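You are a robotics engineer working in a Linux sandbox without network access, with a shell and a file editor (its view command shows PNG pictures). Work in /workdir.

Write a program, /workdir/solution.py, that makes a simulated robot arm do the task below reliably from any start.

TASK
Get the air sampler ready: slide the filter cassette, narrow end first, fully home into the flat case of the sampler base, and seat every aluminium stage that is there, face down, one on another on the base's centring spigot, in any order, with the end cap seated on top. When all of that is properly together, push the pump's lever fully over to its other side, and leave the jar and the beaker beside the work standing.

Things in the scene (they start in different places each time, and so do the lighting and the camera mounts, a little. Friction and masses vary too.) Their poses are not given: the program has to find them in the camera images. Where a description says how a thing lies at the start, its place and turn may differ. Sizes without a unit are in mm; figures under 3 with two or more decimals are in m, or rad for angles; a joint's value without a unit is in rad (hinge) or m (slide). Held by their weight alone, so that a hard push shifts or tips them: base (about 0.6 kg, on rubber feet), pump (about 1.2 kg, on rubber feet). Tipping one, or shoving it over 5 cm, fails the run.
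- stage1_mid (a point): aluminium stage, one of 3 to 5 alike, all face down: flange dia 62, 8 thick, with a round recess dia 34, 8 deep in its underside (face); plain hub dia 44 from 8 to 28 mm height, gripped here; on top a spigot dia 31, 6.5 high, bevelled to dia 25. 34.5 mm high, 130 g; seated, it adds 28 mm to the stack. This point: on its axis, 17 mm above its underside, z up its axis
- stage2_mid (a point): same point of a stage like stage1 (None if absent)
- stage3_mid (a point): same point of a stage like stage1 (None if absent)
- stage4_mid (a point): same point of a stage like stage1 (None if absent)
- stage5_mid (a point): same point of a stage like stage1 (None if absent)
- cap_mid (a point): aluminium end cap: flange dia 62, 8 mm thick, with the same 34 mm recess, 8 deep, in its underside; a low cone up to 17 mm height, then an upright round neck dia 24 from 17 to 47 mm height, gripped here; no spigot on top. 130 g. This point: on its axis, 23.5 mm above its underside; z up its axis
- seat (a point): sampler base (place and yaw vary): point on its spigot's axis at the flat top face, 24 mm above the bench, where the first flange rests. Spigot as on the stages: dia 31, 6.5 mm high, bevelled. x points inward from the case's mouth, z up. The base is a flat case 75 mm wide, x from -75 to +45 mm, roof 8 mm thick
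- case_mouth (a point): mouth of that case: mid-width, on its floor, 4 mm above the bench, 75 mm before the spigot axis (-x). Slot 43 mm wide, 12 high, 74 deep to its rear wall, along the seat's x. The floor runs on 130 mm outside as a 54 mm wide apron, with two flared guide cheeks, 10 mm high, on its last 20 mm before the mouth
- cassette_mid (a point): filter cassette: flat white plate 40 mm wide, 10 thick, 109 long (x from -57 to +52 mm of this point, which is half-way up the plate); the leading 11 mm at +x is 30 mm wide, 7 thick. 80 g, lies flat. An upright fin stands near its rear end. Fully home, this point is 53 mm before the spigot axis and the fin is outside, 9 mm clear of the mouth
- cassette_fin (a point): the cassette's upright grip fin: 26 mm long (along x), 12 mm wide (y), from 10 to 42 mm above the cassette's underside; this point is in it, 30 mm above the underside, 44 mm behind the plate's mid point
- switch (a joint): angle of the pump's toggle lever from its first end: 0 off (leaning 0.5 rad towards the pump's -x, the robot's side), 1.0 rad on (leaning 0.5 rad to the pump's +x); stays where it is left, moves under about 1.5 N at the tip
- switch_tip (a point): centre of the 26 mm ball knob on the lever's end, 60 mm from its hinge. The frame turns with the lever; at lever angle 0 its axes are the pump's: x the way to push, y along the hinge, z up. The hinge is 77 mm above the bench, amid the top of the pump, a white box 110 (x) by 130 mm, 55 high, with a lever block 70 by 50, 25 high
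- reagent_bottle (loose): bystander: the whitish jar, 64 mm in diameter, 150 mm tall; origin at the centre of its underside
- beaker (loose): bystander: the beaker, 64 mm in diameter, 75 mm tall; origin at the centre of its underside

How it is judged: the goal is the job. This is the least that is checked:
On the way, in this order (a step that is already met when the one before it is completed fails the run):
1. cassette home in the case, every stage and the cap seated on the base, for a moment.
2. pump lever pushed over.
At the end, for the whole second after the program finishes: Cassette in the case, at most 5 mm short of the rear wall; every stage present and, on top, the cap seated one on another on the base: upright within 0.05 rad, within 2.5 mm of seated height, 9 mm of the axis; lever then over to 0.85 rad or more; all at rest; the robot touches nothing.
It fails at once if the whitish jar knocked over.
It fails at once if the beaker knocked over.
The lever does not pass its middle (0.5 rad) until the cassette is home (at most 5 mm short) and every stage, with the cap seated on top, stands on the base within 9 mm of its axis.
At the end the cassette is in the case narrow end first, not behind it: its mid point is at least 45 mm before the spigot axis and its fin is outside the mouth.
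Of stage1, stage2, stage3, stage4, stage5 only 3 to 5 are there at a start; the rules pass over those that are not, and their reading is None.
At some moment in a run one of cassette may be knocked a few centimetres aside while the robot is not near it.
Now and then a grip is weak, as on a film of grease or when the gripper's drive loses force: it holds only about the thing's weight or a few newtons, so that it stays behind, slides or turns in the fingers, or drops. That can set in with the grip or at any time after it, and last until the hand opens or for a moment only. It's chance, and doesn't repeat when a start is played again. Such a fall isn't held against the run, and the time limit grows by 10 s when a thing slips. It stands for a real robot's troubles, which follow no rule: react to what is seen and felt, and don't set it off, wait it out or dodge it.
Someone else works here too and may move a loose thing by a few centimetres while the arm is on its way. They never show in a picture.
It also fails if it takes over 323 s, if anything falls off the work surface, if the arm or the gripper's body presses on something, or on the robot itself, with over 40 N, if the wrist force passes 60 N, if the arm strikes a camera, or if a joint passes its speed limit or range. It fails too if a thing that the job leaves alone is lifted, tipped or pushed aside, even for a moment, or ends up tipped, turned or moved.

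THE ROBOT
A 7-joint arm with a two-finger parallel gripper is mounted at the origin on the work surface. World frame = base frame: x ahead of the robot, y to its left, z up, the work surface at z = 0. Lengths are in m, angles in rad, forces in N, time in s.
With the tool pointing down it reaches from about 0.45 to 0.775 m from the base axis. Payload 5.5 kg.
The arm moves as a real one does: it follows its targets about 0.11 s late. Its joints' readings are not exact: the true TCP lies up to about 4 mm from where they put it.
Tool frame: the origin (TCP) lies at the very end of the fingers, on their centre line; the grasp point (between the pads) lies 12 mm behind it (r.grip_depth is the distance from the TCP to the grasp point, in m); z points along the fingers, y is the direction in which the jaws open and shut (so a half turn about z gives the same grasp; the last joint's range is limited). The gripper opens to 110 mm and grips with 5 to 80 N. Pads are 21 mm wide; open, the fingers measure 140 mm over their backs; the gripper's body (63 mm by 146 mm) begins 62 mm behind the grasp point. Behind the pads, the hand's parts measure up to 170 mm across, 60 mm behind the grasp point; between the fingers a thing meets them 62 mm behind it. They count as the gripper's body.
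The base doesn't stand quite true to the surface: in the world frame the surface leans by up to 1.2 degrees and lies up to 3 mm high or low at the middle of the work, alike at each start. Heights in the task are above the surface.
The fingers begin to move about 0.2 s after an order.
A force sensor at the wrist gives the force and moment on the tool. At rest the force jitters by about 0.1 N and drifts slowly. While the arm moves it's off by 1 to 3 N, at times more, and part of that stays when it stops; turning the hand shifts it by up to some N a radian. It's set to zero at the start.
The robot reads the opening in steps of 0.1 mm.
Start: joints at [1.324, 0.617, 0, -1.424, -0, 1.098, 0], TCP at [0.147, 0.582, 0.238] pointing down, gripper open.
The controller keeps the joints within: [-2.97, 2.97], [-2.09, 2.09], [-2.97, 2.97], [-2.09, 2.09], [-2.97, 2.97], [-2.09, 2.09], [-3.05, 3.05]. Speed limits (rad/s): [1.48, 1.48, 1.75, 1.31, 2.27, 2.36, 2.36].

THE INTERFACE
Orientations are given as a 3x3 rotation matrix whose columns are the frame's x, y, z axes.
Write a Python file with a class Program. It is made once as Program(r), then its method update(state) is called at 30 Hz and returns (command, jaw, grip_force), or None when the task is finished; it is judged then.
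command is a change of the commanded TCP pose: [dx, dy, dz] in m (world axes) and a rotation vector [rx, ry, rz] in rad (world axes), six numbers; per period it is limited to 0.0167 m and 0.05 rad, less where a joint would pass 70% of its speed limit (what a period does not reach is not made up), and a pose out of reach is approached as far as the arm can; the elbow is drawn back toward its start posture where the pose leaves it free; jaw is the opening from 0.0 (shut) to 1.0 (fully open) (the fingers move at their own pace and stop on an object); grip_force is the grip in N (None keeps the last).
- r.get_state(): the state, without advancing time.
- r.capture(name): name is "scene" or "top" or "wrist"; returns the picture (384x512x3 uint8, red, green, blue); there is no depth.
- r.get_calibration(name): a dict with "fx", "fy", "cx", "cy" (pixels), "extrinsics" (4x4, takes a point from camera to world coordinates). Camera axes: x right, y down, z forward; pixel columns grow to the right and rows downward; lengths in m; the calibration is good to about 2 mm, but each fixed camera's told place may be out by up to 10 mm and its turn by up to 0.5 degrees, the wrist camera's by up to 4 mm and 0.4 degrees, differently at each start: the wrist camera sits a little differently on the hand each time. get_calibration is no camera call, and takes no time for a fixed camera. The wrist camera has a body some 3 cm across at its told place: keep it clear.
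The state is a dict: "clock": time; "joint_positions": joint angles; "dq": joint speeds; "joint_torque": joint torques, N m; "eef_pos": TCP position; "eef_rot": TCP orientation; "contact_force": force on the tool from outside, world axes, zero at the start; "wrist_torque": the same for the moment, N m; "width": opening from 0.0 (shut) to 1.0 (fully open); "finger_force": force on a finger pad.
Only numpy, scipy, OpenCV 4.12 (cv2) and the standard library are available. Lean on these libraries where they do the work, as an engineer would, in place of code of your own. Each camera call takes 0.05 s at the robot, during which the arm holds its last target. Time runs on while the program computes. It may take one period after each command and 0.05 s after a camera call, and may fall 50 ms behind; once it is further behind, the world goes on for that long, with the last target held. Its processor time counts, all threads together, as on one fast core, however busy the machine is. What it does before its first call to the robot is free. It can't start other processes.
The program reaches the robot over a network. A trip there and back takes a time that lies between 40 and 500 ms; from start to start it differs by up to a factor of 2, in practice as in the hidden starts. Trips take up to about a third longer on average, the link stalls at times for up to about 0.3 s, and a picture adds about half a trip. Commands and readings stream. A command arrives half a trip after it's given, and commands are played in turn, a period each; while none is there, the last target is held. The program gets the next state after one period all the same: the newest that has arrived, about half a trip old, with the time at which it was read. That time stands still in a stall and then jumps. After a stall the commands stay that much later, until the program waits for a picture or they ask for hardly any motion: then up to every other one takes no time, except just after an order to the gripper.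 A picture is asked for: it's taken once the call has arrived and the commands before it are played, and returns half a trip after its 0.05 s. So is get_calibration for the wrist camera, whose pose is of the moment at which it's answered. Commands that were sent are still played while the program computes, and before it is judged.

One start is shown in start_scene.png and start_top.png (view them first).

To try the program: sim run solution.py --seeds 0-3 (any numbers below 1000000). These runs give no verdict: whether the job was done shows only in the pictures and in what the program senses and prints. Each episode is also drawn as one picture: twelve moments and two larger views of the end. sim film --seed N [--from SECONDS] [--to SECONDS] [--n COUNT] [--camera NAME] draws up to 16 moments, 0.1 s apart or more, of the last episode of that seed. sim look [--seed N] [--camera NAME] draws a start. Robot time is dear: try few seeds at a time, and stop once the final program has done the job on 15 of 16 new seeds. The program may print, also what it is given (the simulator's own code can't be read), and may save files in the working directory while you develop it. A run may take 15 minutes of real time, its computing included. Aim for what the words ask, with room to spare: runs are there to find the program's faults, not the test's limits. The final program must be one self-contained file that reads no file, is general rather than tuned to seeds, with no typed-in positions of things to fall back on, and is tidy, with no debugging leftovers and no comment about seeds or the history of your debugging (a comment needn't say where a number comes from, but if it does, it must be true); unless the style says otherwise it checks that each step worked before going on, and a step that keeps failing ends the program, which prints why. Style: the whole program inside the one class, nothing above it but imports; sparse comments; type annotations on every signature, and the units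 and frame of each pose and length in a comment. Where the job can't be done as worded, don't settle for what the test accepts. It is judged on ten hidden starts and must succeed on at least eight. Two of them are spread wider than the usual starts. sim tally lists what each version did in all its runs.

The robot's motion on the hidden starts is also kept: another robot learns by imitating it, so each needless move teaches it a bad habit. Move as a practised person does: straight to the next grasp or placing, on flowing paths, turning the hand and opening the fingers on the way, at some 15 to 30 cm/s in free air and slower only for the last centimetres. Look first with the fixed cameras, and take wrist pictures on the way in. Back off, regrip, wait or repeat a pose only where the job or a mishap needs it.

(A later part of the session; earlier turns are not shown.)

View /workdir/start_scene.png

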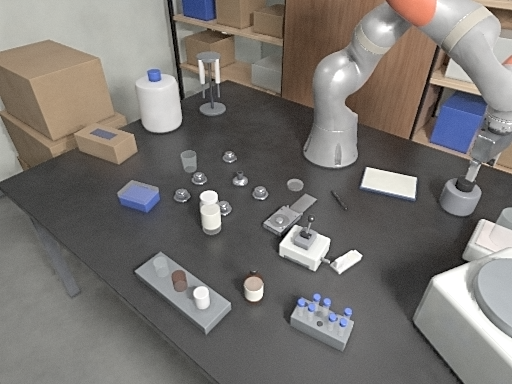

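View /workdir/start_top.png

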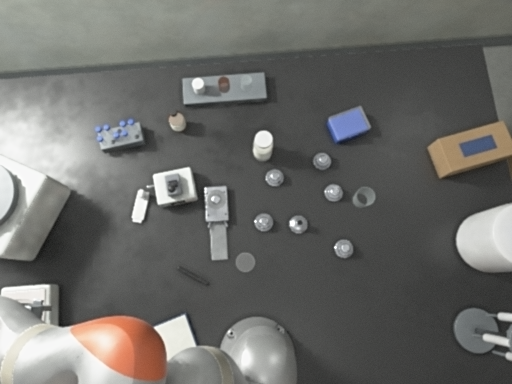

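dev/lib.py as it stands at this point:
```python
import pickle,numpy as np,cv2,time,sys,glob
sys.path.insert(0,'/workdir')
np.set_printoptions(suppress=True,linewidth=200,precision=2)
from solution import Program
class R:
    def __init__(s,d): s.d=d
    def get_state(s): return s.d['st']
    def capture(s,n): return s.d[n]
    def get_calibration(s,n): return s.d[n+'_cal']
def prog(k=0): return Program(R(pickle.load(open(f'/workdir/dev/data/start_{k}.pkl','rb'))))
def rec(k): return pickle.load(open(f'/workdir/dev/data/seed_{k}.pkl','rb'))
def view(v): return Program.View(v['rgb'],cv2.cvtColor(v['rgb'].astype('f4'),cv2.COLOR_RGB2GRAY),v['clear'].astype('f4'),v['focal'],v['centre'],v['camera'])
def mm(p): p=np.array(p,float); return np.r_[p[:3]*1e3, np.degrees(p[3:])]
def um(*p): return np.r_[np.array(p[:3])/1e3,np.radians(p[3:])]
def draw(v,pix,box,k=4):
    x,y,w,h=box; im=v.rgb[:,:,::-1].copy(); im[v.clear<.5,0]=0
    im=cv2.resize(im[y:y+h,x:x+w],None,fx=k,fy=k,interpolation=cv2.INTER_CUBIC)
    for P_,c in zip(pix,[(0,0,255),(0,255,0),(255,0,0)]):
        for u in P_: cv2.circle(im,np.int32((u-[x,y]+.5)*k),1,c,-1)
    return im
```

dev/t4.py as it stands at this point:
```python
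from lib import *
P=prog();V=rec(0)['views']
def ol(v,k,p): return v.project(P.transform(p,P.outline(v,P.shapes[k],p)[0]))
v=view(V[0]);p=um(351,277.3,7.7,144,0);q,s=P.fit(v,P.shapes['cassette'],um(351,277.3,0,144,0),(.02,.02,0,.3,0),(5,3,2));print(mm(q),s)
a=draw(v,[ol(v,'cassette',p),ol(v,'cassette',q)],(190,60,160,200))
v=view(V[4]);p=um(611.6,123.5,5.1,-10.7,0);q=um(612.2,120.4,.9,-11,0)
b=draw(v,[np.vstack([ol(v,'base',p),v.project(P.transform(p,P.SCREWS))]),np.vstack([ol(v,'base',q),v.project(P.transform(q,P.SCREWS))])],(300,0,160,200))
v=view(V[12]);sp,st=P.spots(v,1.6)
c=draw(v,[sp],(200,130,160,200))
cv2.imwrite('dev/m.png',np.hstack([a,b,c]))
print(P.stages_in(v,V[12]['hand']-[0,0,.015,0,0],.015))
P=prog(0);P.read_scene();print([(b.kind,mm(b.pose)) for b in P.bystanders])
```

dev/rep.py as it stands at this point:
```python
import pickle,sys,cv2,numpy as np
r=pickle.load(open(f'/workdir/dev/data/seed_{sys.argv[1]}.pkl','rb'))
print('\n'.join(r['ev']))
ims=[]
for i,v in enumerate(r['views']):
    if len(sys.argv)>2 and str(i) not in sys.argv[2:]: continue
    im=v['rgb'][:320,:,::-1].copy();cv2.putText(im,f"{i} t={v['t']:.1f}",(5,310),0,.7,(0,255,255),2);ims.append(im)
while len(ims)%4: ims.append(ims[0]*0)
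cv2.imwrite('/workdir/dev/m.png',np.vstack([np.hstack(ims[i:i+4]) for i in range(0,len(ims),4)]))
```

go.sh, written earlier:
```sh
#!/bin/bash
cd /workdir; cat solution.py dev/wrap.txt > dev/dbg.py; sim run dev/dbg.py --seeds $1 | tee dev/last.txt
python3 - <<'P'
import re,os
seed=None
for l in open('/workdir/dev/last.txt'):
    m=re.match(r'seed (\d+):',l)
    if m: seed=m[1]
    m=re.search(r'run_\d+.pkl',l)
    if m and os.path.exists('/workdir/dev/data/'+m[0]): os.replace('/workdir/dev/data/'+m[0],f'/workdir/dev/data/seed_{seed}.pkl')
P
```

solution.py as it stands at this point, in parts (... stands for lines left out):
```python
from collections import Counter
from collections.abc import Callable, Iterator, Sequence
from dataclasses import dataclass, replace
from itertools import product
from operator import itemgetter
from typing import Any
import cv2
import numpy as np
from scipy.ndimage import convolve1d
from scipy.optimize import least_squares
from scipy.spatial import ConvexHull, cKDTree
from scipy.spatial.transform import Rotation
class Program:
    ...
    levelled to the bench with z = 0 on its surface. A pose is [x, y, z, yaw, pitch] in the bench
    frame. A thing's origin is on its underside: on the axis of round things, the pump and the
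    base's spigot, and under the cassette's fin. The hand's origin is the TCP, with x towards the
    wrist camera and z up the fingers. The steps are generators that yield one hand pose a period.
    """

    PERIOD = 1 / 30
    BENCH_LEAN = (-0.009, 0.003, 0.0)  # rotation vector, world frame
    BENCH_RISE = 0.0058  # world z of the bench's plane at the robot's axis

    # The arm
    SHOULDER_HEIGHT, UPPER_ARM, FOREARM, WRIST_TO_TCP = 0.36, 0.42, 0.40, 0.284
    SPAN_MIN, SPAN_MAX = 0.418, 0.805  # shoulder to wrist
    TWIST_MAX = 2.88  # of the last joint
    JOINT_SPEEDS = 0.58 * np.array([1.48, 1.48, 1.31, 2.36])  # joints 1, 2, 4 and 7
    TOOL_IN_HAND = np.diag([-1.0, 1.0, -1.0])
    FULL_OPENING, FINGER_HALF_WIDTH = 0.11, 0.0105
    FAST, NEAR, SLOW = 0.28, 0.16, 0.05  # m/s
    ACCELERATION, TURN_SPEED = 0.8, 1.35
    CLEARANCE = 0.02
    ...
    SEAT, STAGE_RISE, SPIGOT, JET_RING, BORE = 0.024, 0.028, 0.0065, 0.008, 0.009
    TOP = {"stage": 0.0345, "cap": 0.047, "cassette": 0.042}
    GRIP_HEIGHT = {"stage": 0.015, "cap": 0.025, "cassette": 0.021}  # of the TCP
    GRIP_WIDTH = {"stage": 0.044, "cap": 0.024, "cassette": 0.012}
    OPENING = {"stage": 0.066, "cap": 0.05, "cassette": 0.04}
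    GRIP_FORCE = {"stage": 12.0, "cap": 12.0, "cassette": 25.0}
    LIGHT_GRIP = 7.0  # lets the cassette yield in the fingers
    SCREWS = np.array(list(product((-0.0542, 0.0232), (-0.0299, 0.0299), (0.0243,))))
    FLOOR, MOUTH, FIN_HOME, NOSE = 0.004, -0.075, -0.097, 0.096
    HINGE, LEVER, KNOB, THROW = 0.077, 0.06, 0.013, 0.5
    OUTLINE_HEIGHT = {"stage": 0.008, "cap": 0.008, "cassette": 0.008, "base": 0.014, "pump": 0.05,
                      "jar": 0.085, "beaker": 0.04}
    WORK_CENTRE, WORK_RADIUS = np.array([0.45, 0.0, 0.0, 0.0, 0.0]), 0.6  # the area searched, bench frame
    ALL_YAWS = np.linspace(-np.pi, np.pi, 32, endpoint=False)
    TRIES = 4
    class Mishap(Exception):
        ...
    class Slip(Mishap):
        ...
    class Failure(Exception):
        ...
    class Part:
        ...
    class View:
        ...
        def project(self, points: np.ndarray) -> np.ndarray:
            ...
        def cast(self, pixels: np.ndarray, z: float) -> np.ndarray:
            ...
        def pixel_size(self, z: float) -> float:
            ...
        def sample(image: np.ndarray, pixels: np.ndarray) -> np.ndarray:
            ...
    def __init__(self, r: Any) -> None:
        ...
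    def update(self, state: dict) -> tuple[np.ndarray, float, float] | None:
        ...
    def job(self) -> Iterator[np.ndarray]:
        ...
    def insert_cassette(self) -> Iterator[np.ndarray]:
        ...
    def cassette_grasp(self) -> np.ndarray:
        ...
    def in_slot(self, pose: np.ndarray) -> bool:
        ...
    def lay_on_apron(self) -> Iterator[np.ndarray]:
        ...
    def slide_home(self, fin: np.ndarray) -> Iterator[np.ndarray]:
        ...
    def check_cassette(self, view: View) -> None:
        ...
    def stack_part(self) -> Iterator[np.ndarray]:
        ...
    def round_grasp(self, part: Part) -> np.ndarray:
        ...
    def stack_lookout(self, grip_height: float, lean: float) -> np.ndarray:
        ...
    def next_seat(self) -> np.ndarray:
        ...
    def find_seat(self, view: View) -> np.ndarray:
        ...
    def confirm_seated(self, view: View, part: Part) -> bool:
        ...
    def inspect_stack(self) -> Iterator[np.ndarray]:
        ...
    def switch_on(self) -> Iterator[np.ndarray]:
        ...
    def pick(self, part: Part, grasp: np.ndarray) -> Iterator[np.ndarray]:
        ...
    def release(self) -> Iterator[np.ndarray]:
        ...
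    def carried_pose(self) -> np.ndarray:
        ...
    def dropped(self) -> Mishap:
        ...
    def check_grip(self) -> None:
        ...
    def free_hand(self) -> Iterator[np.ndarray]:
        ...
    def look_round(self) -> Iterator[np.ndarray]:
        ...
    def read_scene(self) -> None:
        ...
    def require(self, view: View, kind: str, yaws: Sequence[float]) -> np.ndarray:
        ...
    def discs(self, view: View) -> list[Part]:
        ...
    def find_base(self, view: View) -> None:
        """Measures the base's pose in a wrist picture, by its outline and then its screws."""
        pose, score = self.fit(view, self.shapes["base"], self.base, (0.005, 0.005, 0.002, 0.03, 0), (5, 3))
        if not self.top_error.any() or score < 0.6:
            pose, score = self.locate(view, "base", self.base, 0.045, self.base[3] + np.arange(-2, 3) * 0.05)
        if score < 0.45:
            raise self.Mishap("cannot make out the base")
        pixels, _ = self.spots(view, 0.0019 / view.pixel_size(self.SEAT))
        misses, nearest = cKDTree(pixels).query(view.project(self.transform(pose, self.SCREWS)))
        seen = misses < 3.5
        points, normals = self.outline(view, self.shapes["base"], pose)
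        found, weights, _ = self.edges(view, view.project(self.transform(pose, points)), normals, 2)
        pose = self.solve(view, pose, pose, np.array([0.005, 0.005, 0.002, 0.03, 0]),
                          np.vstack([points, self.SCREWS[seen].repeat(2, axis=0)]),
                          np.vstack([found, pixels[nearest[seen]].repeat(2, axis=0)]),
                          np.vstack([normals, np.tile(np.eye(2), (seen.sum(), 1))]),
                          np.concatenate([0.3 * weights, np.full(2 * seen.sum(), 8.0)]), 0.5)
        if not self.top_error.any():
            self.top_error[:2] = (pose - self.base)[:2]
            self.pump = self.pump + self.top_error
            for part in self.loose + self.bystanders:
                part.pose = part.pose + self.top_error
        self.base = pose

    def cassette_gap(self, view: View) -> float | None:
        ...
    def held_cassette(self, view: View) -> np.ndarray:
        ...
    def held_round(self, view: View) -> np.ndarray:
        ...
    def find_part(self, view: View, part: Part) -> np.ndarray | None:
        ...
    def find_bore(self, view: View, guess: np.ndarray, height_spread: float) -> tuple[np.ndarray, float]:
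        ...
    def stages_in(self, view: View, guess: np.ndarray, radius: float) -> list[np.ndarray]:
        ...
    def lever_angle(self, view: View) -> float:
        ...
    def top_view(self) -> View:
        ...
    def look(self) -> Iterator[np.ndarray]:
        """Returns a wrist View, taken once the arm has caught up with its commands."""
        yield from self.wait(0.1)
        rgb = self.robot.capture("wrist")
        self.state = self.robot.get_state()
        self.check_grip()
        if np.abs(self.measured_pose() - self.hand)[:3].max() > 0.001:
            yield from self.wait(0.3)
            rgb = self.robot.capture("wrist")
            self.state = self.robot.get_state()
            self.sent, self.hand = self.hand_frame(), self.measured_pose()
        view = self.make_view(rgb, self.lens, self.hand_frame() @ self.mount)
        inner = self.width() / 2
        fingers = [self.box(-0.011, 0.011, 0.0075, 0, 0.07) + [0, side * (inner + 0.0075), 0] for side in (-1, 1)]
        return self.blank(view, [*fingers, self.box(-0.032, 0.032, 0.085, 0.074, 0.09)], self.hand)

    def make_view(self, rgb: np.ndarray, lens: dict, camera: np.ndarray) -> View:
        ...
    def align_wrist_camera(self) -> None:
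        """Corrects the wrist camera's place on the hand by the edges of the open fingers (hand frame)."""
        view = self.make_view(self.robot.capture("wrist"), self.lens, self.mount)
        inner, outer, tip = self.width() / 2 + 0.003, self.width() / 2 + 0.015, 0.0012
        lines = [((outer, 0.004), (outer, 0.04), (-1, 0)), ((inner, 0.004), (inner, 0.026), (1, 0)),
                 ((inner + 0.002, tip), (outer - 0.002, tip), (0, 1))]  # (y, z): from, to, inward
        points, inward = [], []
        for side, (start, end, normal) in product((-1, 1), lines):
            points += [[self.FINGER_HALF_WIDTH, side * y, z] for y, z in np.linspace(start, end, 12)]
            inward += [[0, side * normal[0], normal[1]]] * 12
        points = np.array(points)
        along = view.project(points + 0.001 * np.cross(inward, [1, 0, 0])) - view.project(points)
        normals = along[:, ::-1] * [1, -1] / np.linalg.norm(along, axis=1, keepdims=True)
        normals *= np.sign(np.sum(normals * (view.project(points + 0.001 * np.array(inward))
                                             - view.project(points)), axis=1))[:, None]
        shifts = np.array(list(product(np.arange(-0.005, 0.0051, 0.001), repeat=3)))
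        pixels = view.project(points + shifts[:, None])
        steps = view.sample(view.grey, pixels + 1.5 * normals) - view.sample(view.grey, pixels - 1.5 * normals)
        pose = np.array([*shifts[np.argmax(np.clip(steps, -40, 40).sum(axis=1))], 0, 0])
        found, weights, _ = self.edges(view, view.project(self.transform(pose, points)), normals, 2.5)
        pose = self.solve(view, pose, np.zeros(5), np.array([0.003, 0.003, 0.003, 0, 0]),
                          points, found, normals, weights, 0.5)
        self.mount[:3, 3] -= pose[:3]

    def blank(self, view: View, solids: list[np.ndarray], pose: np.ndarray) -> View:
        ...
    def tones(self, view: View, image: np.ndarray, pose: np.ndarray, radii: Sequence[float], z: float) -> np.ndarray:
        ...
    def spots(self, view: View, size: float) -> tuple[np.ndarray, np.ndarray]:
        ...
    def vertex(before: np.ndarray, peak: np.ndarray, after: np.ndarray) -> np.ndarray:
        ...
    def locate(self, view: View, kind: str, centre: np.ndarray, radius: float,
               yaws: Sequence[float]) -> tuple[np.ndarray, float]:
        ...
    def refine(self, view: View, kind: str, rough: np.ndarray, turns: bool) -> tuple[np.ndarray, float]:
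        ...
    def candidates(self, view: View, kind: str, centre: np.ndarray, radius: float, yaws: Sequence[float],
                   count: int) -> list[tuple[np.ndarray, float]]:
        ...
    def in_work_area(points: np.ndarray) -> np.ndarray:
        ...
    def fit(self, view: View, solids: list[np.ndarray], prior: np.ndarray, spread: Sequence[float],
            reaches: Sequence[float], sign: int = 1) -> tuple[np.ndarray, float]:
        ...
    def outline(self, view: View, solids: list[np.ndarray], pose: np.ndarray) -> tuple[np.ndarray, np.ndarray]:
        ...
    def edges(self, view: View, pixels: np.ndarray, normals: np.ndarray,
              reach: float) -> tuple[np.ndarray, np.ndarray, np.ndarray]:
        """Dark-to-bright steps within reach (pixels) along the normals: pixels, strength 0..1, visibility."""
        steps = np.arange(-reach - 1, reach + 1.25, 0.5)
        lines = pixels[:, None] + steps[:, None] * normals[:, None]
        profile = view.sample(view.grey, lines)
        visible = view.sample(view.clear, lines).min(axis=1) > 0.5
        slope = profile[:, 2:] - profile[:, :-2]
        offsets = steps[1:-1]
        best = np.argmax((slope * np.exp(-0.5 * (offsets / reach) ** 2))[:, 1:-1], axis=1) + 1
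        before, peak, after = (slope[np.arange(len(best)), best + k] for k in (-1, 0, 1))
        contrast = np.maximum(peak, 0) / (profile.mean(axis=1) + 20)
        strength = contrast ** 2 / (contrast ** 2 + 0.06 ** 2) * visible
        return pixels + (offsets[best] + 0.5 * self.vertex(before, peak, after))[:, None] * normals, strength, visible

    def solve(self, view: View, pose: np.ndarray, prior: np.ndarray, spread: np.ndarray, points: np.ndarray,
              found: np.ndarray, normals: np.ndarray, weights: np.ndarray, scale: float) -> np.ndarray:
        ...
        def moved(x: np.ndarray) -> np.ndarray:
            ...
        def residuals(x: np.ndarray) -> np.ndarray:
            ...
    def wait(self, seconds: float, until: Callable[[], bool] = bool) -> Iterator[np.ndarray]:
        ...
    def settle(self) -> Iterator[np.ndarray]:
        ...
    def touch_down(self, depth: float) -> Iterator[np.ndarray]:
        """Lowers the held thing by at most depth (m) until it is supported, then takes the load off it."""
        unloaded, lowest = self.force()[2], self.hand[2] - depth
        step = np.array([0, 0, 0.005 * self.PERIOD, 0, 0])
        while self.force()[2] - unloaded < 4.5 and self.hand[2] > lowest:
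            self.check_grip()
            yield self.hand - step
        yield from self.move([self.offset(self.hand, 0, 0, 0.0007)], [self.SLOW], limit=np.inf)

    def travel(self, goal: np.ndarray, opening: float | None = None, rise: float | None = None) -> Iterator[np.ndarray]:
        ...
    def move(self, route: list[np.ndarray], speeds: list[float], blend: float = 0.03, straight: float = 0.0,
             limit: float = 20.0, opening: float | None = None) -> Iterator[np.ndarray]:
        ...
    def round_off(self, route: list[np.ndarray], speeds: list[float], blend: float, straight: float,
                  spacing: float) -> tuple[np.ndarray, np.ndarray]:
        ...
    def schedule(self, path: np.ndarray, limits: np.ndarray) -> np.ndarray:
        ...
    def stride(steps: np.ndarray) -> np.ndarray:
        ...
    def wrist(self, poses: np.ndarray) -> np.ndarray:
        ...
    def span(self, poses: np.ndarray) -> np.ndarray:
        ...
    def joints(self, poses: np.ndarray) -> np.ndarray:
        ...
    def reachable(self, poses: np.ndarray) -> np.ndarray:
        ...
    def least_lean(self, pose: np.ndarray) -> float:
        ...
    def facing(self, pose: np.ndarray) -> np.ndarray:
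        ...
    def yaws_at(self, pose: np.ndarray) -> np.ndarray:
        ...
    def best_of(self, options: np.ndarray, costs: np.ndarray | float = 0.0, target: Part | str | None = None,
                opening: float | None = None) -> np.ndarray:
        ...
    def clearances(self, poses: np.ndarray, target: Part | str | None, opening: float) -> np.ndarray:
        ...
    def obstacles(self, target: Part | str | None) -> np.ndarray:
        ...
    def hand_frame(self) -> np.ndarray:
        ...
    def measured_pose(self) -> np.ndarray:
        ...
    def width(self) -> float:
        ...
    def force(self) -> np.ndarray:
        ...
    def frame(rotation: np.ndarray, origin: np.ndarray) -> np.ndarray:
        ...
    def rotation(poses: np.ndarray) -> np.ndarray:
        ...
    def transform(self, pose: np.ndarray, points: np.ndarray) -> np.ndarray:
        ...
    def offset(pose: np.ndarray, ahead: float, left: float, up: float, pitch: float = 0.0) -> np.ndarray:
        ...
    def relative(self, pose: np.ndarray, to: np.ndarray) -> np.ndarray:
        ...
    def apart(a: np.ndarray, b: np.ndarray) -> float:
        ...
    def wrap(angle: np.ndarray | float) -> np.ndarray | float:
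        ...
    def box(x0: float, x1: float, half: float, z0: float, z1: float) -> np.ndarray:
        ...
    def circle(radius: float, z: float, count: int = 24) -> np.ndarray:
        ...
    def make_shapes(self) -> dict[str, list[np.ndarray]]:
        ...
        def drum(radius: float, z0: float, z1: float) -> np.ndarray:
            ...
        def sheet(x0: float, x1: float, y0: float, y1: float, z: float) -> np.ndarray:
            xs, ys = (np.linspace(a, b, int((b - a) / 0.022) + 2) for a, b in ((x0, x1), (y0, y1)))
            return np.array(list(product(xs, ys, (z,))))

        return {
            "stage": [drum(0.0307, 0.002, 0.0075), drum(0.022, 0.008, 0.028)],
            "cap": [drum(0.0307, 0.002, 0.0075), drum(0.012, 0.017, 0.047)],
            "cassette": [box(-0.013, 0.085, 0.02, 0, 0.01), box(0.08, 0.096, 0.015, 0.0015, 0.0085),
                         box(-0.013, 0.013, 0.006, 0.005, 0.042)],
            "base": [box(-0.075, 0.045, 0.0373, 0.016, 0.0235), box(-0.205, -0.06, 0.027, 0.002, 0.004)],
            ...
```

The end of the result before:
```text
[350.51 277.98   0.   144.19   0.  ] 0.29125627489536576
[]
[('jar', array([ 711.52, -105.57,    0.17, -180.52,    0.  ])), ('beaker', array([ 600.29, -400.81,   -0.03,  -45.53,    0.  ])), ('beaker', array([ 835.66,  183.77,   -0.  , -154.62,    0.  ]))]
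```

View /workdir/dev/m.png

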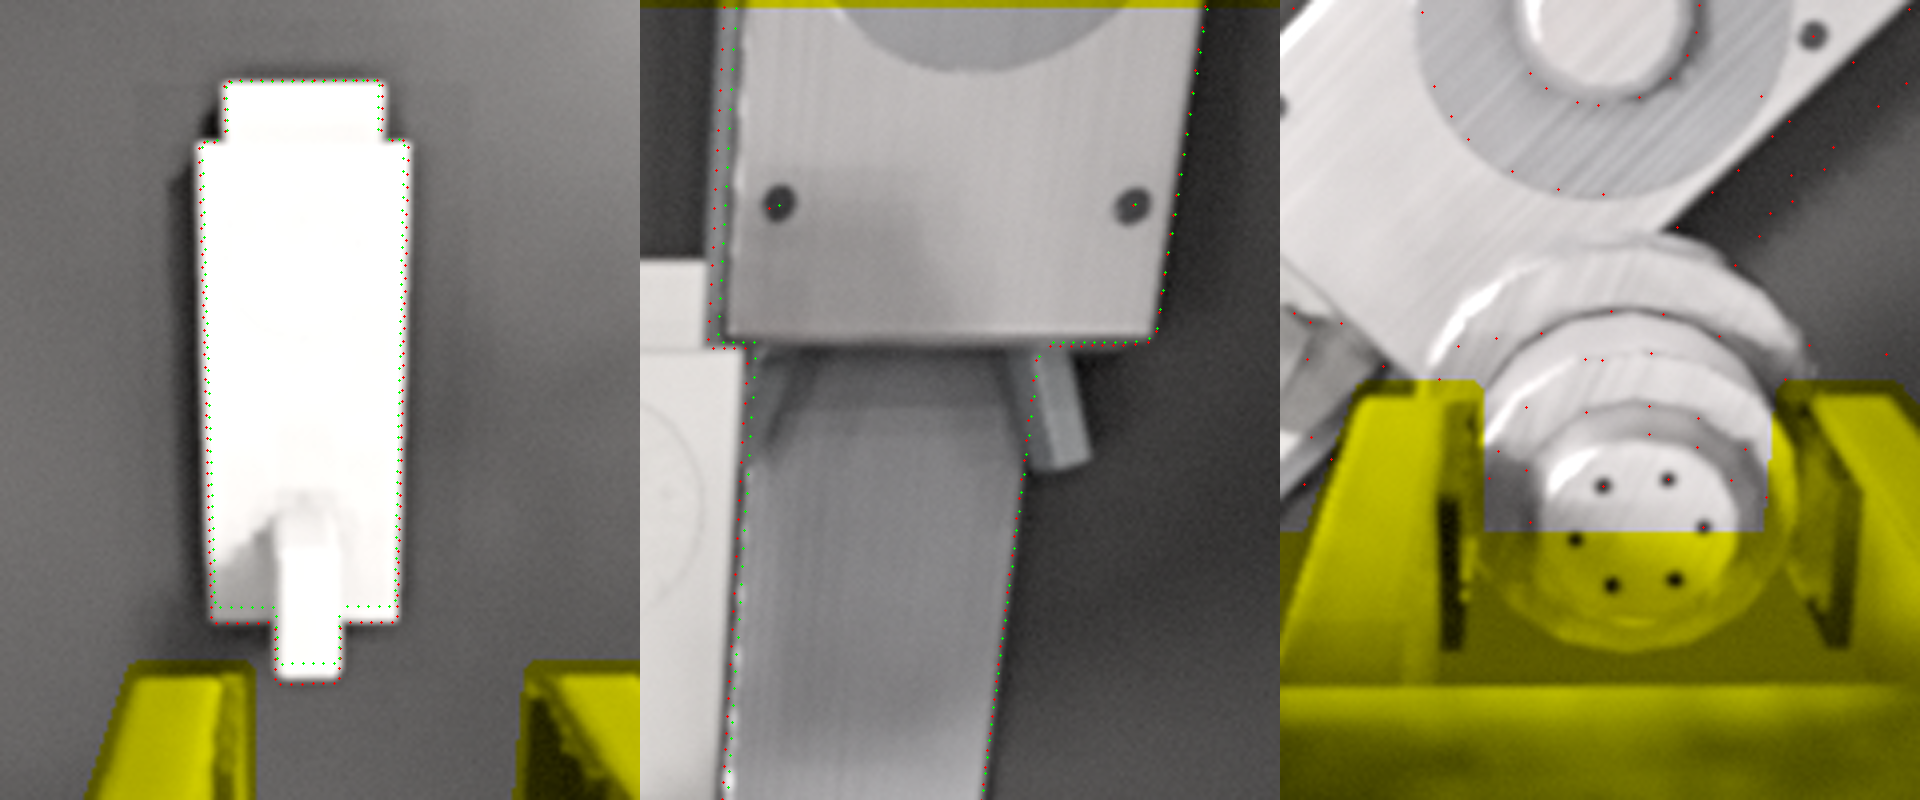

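```bash
cd /workdir; cat > dev/t4.py <<'E'
from lib import *
P=prog();V=rec(0)['views'];ims=[]
base=um(612.2,120.4,.9,-11,0)
for i,z,x0 in((3,.014,-.21),(6,.014,-.21),(10,.014,-.2),(10,.046,-.2)):
    v=view(V[i]);s=.0001
    a,b=np.meshgrid(np.arange(x0,x0+.18,s),np.arange(-.025,.025,s));pts=np.dstack([a,b,0*a+z])
    im=cv2.remap(v.rgb[:,:,::-1],v.project(P.transform(base,pts)).astype('f4'),None,cv2.INTER_CUBIC)
    im[::8,::100]=(0,0,255);im[50::100,::8]=(0,255,0);ims.append(im)
cv2.imwrite('dev/m.png',np.vstack(ims))
E
python3 dev/t4.py
```

View /workdir/dev/m.png

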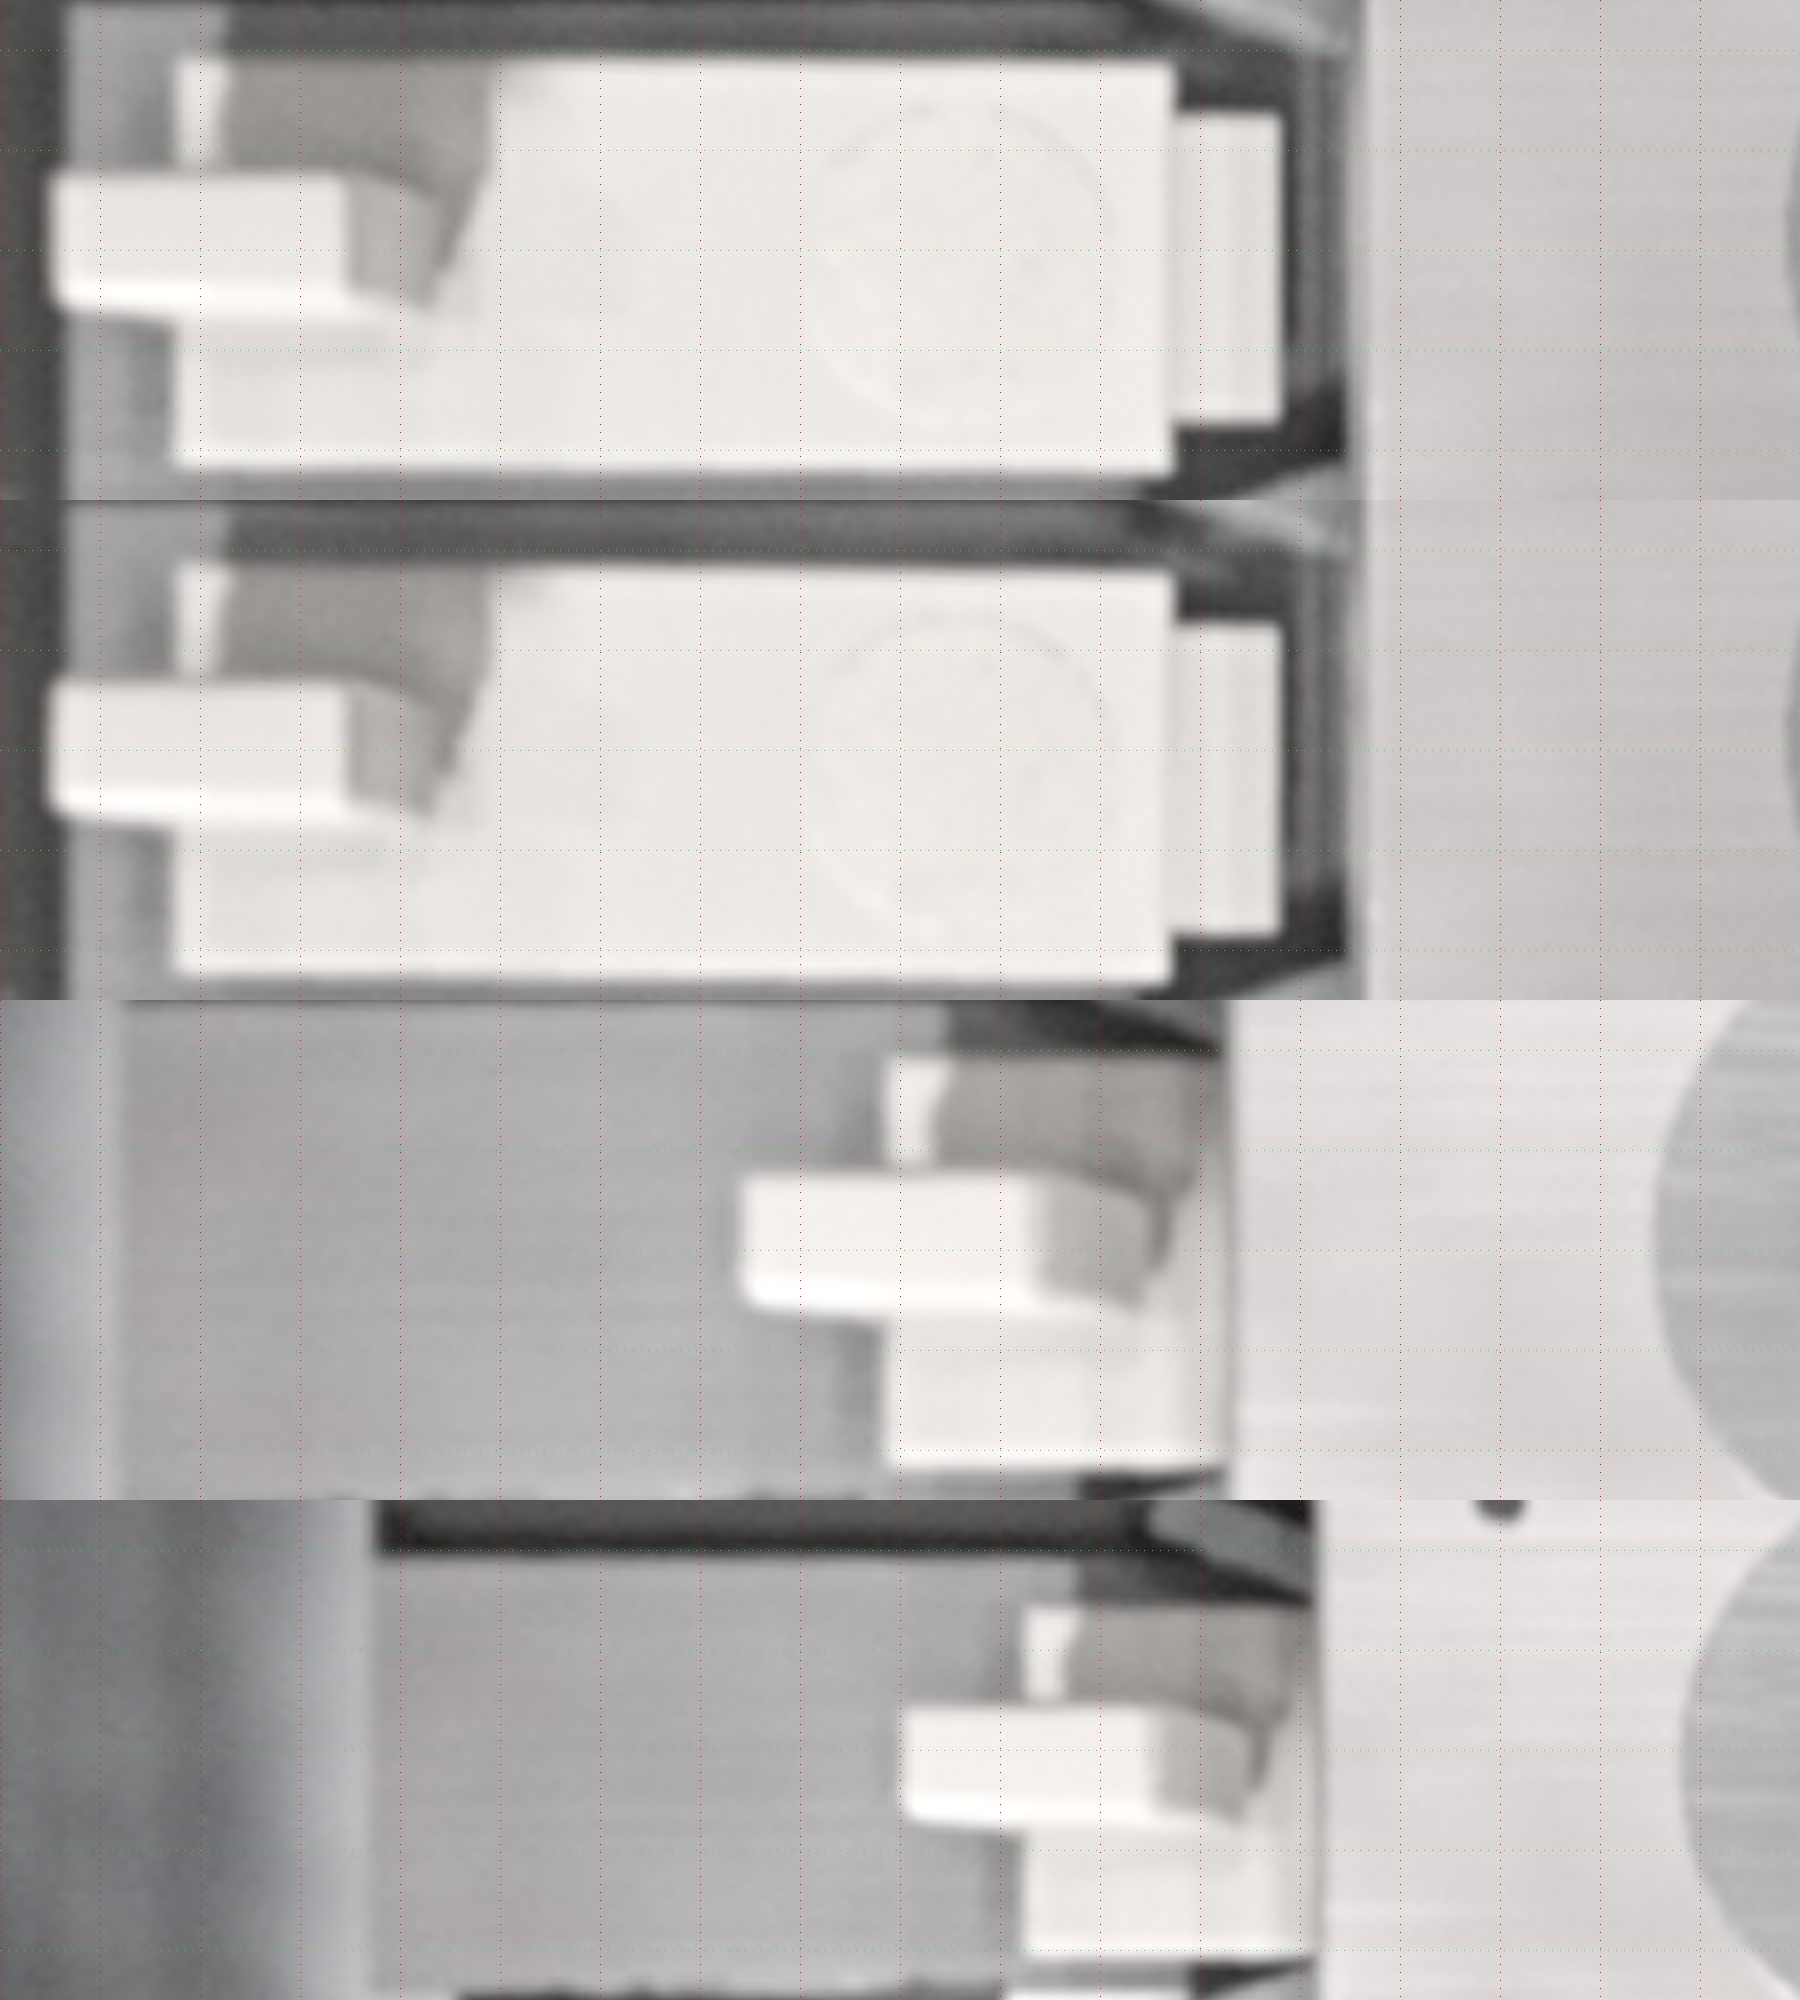

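```bash
cd /workdir; python3 - <<'E'
s=open('solution.py').read()
def rp(a,b):
    global s
    assert a in s,a
    s=s.replace(a,b)
rp("(-0.009, 0.003, 0.0)","(-0.003, 0.018, 0.0)");rp("BENCH_RISE = 0.0058","BENCH_RISE = 0.0126")
rp("inner, outer, tip = self.width() / 2 + 0.003, self.width() / 2 + 0.015, 0.0012","inner, outer = self.width() / 2 + 0.003, self.width() / 2 + 0.015")
rp("((inner + 0.002, tip), (outer - 0.002, tip), (0, 1))","((inner + 0.002, 0), (outer - 0.002, 0), (0, 1))")
rp("self.box(-0.032, 0.032, 0.085, 0.074, 0.09)","self.box(-0.02, 0.02, 0.085, 0.074, 0.09)")
rp("[box(-0.075, 0.045, 0.0373, 0.016, 0.0235), box(-0.205, -0.06, 0.027, 0.002, 0.004)]","[box(-0.075, 0.045, 0.0372, 0.0225, 0.0235), box(-0.205, -0.06, 0.027, 0.003, 0.004)]")
rp("seen = misses < 3.5","seen = misses < 0.005 / view.pixel_size(self.SEAT)")
rp("        pixels, _ = self.spots(view, 0.0019 / view.pixel_size(self.SEAT))\n","        pixels, strength = self.spots(view, 0.0019 / view.pixel_size(self.SEAT))\n        pixels = pixels[strength > 0.08]\n")
rp('''        slope = profile[:, 2:] - profile[:, :-2]
''','''        light = profile ** 2.2  # an edge blurs symmetrically in linear light
        slope = light[:, 2:] - light[:, :-2]
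''')
rp('''        contrast = np.maximum(peak, 0) / (profile.mean(axis=1) + 20)
''','''        contrast = np.maximum(profile[rows, best + 2] - profile[rows, best], 0) / (profile.mean(axis=1) + 20)
''')
rp("        before, peak, after = (slope[np.arange(len(best)), best + k] for k in (-1, 0, 1))\n","        rows = np.arange(len(best))\n        before, peak, after = (slope[rows, best + k] for k in (-1, 0, 1))\n")
rp("0.0007)], [self.SLOW], limit=np.inf)\n","0.0007)], [self.SLOW], limit=np.inf)\n        yield from self.wait(0.4, lambda: self.force()[2] - unloaded < 4.5)\n")
open('solution.py','w').write(s)
E
OMP_NUM_THREADS=1 python3 dev/t2.py > dev/o.txt; grep -c FAIL dev/o.txt; awk '{print $1}' dev/o.txt | wc -l; python3 - <<'E'
import re,numpy as np
L=open('/workdir/dev/o.txt').read().splitlines()
M=np.array([[float(x) for x in re.search(r'\[(.*?)\]',l)[1].split()] for l in L if 'FAIL' not in l]);print(M.mean(0),M.min(0),M.max(0))
print(''.join(re.search(r'\] (\d) \[',l)[1] for l in L if 'FAIL' not in l))
E
dev/go.sh 0-0; python3 dev/rep.py 0
```

View /workdir/dev/m.png

```text
1
64
[-0.82380952  0.25714286  0.3968254 ] [-4.2 -3.  -2.8] [2.4 3.2 3.7]
666645665454456456665544644546555644665654665445655556655454646
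seed 0: ran (64.67 s, 0.11 s of it while the program computed)
  peaks (forces smoothed over 0.04 s; joint_speed as a share of its limit): {'wrist_N': 25.12, 'joint_speed': 0.53}; upsets: ['cassette knocked at 46.7 s']
  printed:
    run_23731017.pkl
    Done: cassette home, 5 stages and the cap seated, pump on
seed 0 drawn, picture: /workdir/pics/film_68_0.png
1 run
0.1   locate base [617.8 123.1  -0.2 -11.6   0. ] 0.92
0.1   locate pump [509.  464.6  -0.6  37.2   0. ] 0.86
0.1   locate cassette [358.1 284.2   0.  144.    0. ] 0.98
0.1   locate jar [ 711.5 -104.8   -0.  -180.6    0. ] 0.95
2.8 look 0 [358.1 284.2  96.  144.    0. ] lag [-0.  0.  0.]
2.8   locate cassette [351.1 277.2   1.4 144.    0. ] 0.9
4.0   picked [351.1 277.2  22.4 144.    0. ] 11.9
6.8 look 1 [467.3 220.5  84.8 -11.6   0. ] lag [-0. -0. -0.]
6.8   heldcas d [ 0.1  0.7 -0.4 -0.1  0.3]
6.8   locate base [612.1 120.6   0.9 -11.4   0. ] 0.71
6.8   base [611.8 119.2  -0.3 -11.8   0. ] d [-6.  -4.  -0.1 -0.2  0. ]
8.2   touch dz -0.3 [ 1.1 -0.8  0.2]
9.4   release [516.1 138.4  26.3 -11.7   0. ] F [ 1.3 -1.2  0.7]
10.9 look 2 [526.6 136.9  94.7 -11.8   0. ] lag [ 0. -0. -0.]
10.9   base [612.  120.4   1.2 -11.1   0. ] d [0.2 1.2 1.5 0.6 0. ]
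10.9   gap 0.5
12.7 look 3 [ 528.5 -140.4   79.9    3.2    0. ] lag [-0.  0. -0.]
12.7   part stage (array([ 528.3, -139.7,    0.1]), 'd', array([-0.2,  0.7,  0.1]))
13.9   picked [ 528.3 -139.7   15.1    3.2    0. ] 43.5
15.6 look 4 [561.8  87.6  80.2  33.2   0. ] lag [-0.  -0.  -0.1]
15.6   held stage d [0.2 0.2 0.3] inhand [  0.2   0.2 -14.7]
15.6   base [611.4 120.6   0.7 -11.    0. ] d [-0.6  0.1 -0.5  0.2  0. ]
16.8   release [611.3 120.2  40.1  33.2   0. ] F [ 0.4 -0.2 -1.6]
19.4 look 5 [ 626.8 -176.7   79.9   78.2    0. ] lag [-0.  0. -0.]
19.4   part stage (array([ 626.5, -175.9,    0.5]), 'd', array([-0.4,  0.7,  0.6]))
20.6   picked [ 626.5 -175.9   15.5   78.2    0. ] 43.5
22.8 look 6 [599.1  61.8 107.7  78.2   0. ] lag [-0.  -0.  -0.1]
22.8   held stage d [0.4 0.3 0.2] inhand [  0.4   0.3 -14.8]
22.8   seated True [-0.7  0. ] axis [-0.7  0. ] [array([-0.7,  0. ,  0. ])]
24.0   release [611.  120.1  68.2  78.2   0. ] F [-0.   0.2 -1.7]
26.8 look 7 [ 485.1 -231.8   79.9   78.2    0. ] lag [0. 0. 0.]
26.8   part stage (array([ 484.5, -231.8,    1. ]), 'd', array([-0.6,  0. ,  1.1]))
28.2   picked [ 484.5 -231.8   16.    78.2    0. ] 43.5
30.4 look 8 [598.5  61.8 135.7  78.2   0. ] lag [-0.1 -0.1 -0.1]
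30.4   held stage d [ 0.3  0.3 -0.7] inhand [  0.3   0.3 -15.7]
30.4   seated True [-0.3  0.6] axis [-0.9  0.6] [array([-0.3,  0.6, -0.2])]
31.5   release [610.7 120.8  97.1  78.2   0. ] F [-0.   0.3 -1.2]
34.6 look 9 [ 591.  -312.    79.9   78.2    0. ] lag [-0.   0.1 -0. ]
34.6   part stage (array([ 590.6, -311.6,    1.3]), 'd', array([-0.4,  0.3,  1.4]))
35.8   picked [ 590.6 -311.6   16.3   78.2    0. ] 43.5
38.1 look 10 [598.2  62.4 163.7  78.2   0. ] lag [-0.  -0.  -0.1]
38.1   held stage d [ 0.4  0.2 -0.6] inhand [  0.4   0.2 -15.6]
38.1   seated True [-0.6  0.3] axis [-1.5  0.9] [array([-0.6,  0.3, -0.1])]
39.3   release [610.  121.  125.   78.2   0. ] F [-0.2  0.1 -1.6]
42.3 look 11 [ 499.3 -337.2   79.9  108.2    0. ] lag [-0.  0. -0.]
42.3   part stage (array([ 498.7, -336.9,    1.2]), 'd', array([-0.6,  0.3,  1.2]))
43.6   picked [ 498.7 -336.9   16.2  108.2    0. ] 43.5
46.1 look 12 [628.6  64.4 191.7 108.2   0. ] lag [-0.  -0.  -0.1]
46.1   held stage d [ 0.   0.3 -0.6] inhand [  0.    0.3 -15.6]
46.1   seated True [-0.6 -0.3] axis [-2.1  0.6] [array([-0.6, -0.2,  0.5])]
47.2   release [609.5 121.2 153.  108.2   0. ] F [-0.7  0.1 -1.8]
50.3 look 13 [ 371.5 -278.3   90.   108.2    0. ] lag [-0.  0.  0.]
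50.3   part cap (array([ 370.8, -278.4,   -1. ]), 'd', array([-0.7, -0.1, -1. ]))
51.7   picked [ 370.8 -278.4   24.   108.2    0. ] 23.6
54.2 look 14 [612.7  61.3 229.7  93.2   0. ] lag [-0.1 -0.1 -0.1]
54.2   held cap d [2.2 0.8 3.9] inhand [  2.2   0.8 -21.1]
54.2   seated True [-0.4 -0.1] axis [-2.5  0.5] [array([-0.4, -0.1, -0.3])]
55.9   release [609.8 119.  186.6  93.2   0. ] F [-3.4 -0.2 25.1]
57.5 look 15 [612.2  61.2 234.7  93.2   0. ] lag [0. 0. 0.]
57.5   locate base [610.2 119.7   2.7 -11.2   0. ] 0.6
57.5   base [610.  118.7   0.6 -11.5   0. ] d [-1.4 -1.9 -0.1 -0.5  0. ]
57.5   seated True [2.3 0.1] axis [-0.2  0.7] 0.6921477892493851
58.4 look 16 [609.7 119.3 249.6  93.2   0. ] lag [-0. -0. -0.]
58.4   seated True [-0.1  0.6] axis [-0.3  1.3] 0.8699436781958724
58.4   base [609.8 119.7   0.5 -11.2   0. ] d [-0.2  1.1 -0.   0.3  0. ]
58.4   gap 0.8
60.4 look 17 [443.2 415.4 164.4  37.2   0. ] lag [-0. -0. -0.]
60.4   locate pump [499.9 459.1  -4.3  37.3   0. ] 0.84
60.4   lever -0.03 [499.9 459.1  -4.3  37.3   0. ] d [-3.1 -1.6 -3.6  0.1  0. ]
63.3 look 18 [463.5 431.3 158.7  37.3   0. ] lag [0. 0. 0.]
63.3   locate pump [499.6 458.6  -4.2  37.5   0. ] 0.89
63.3   lever 0.98 [499.6 458.6  -4.2  37.5   0. ] d [-0.2 -0.4  0.1  0.3  0. ]
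```

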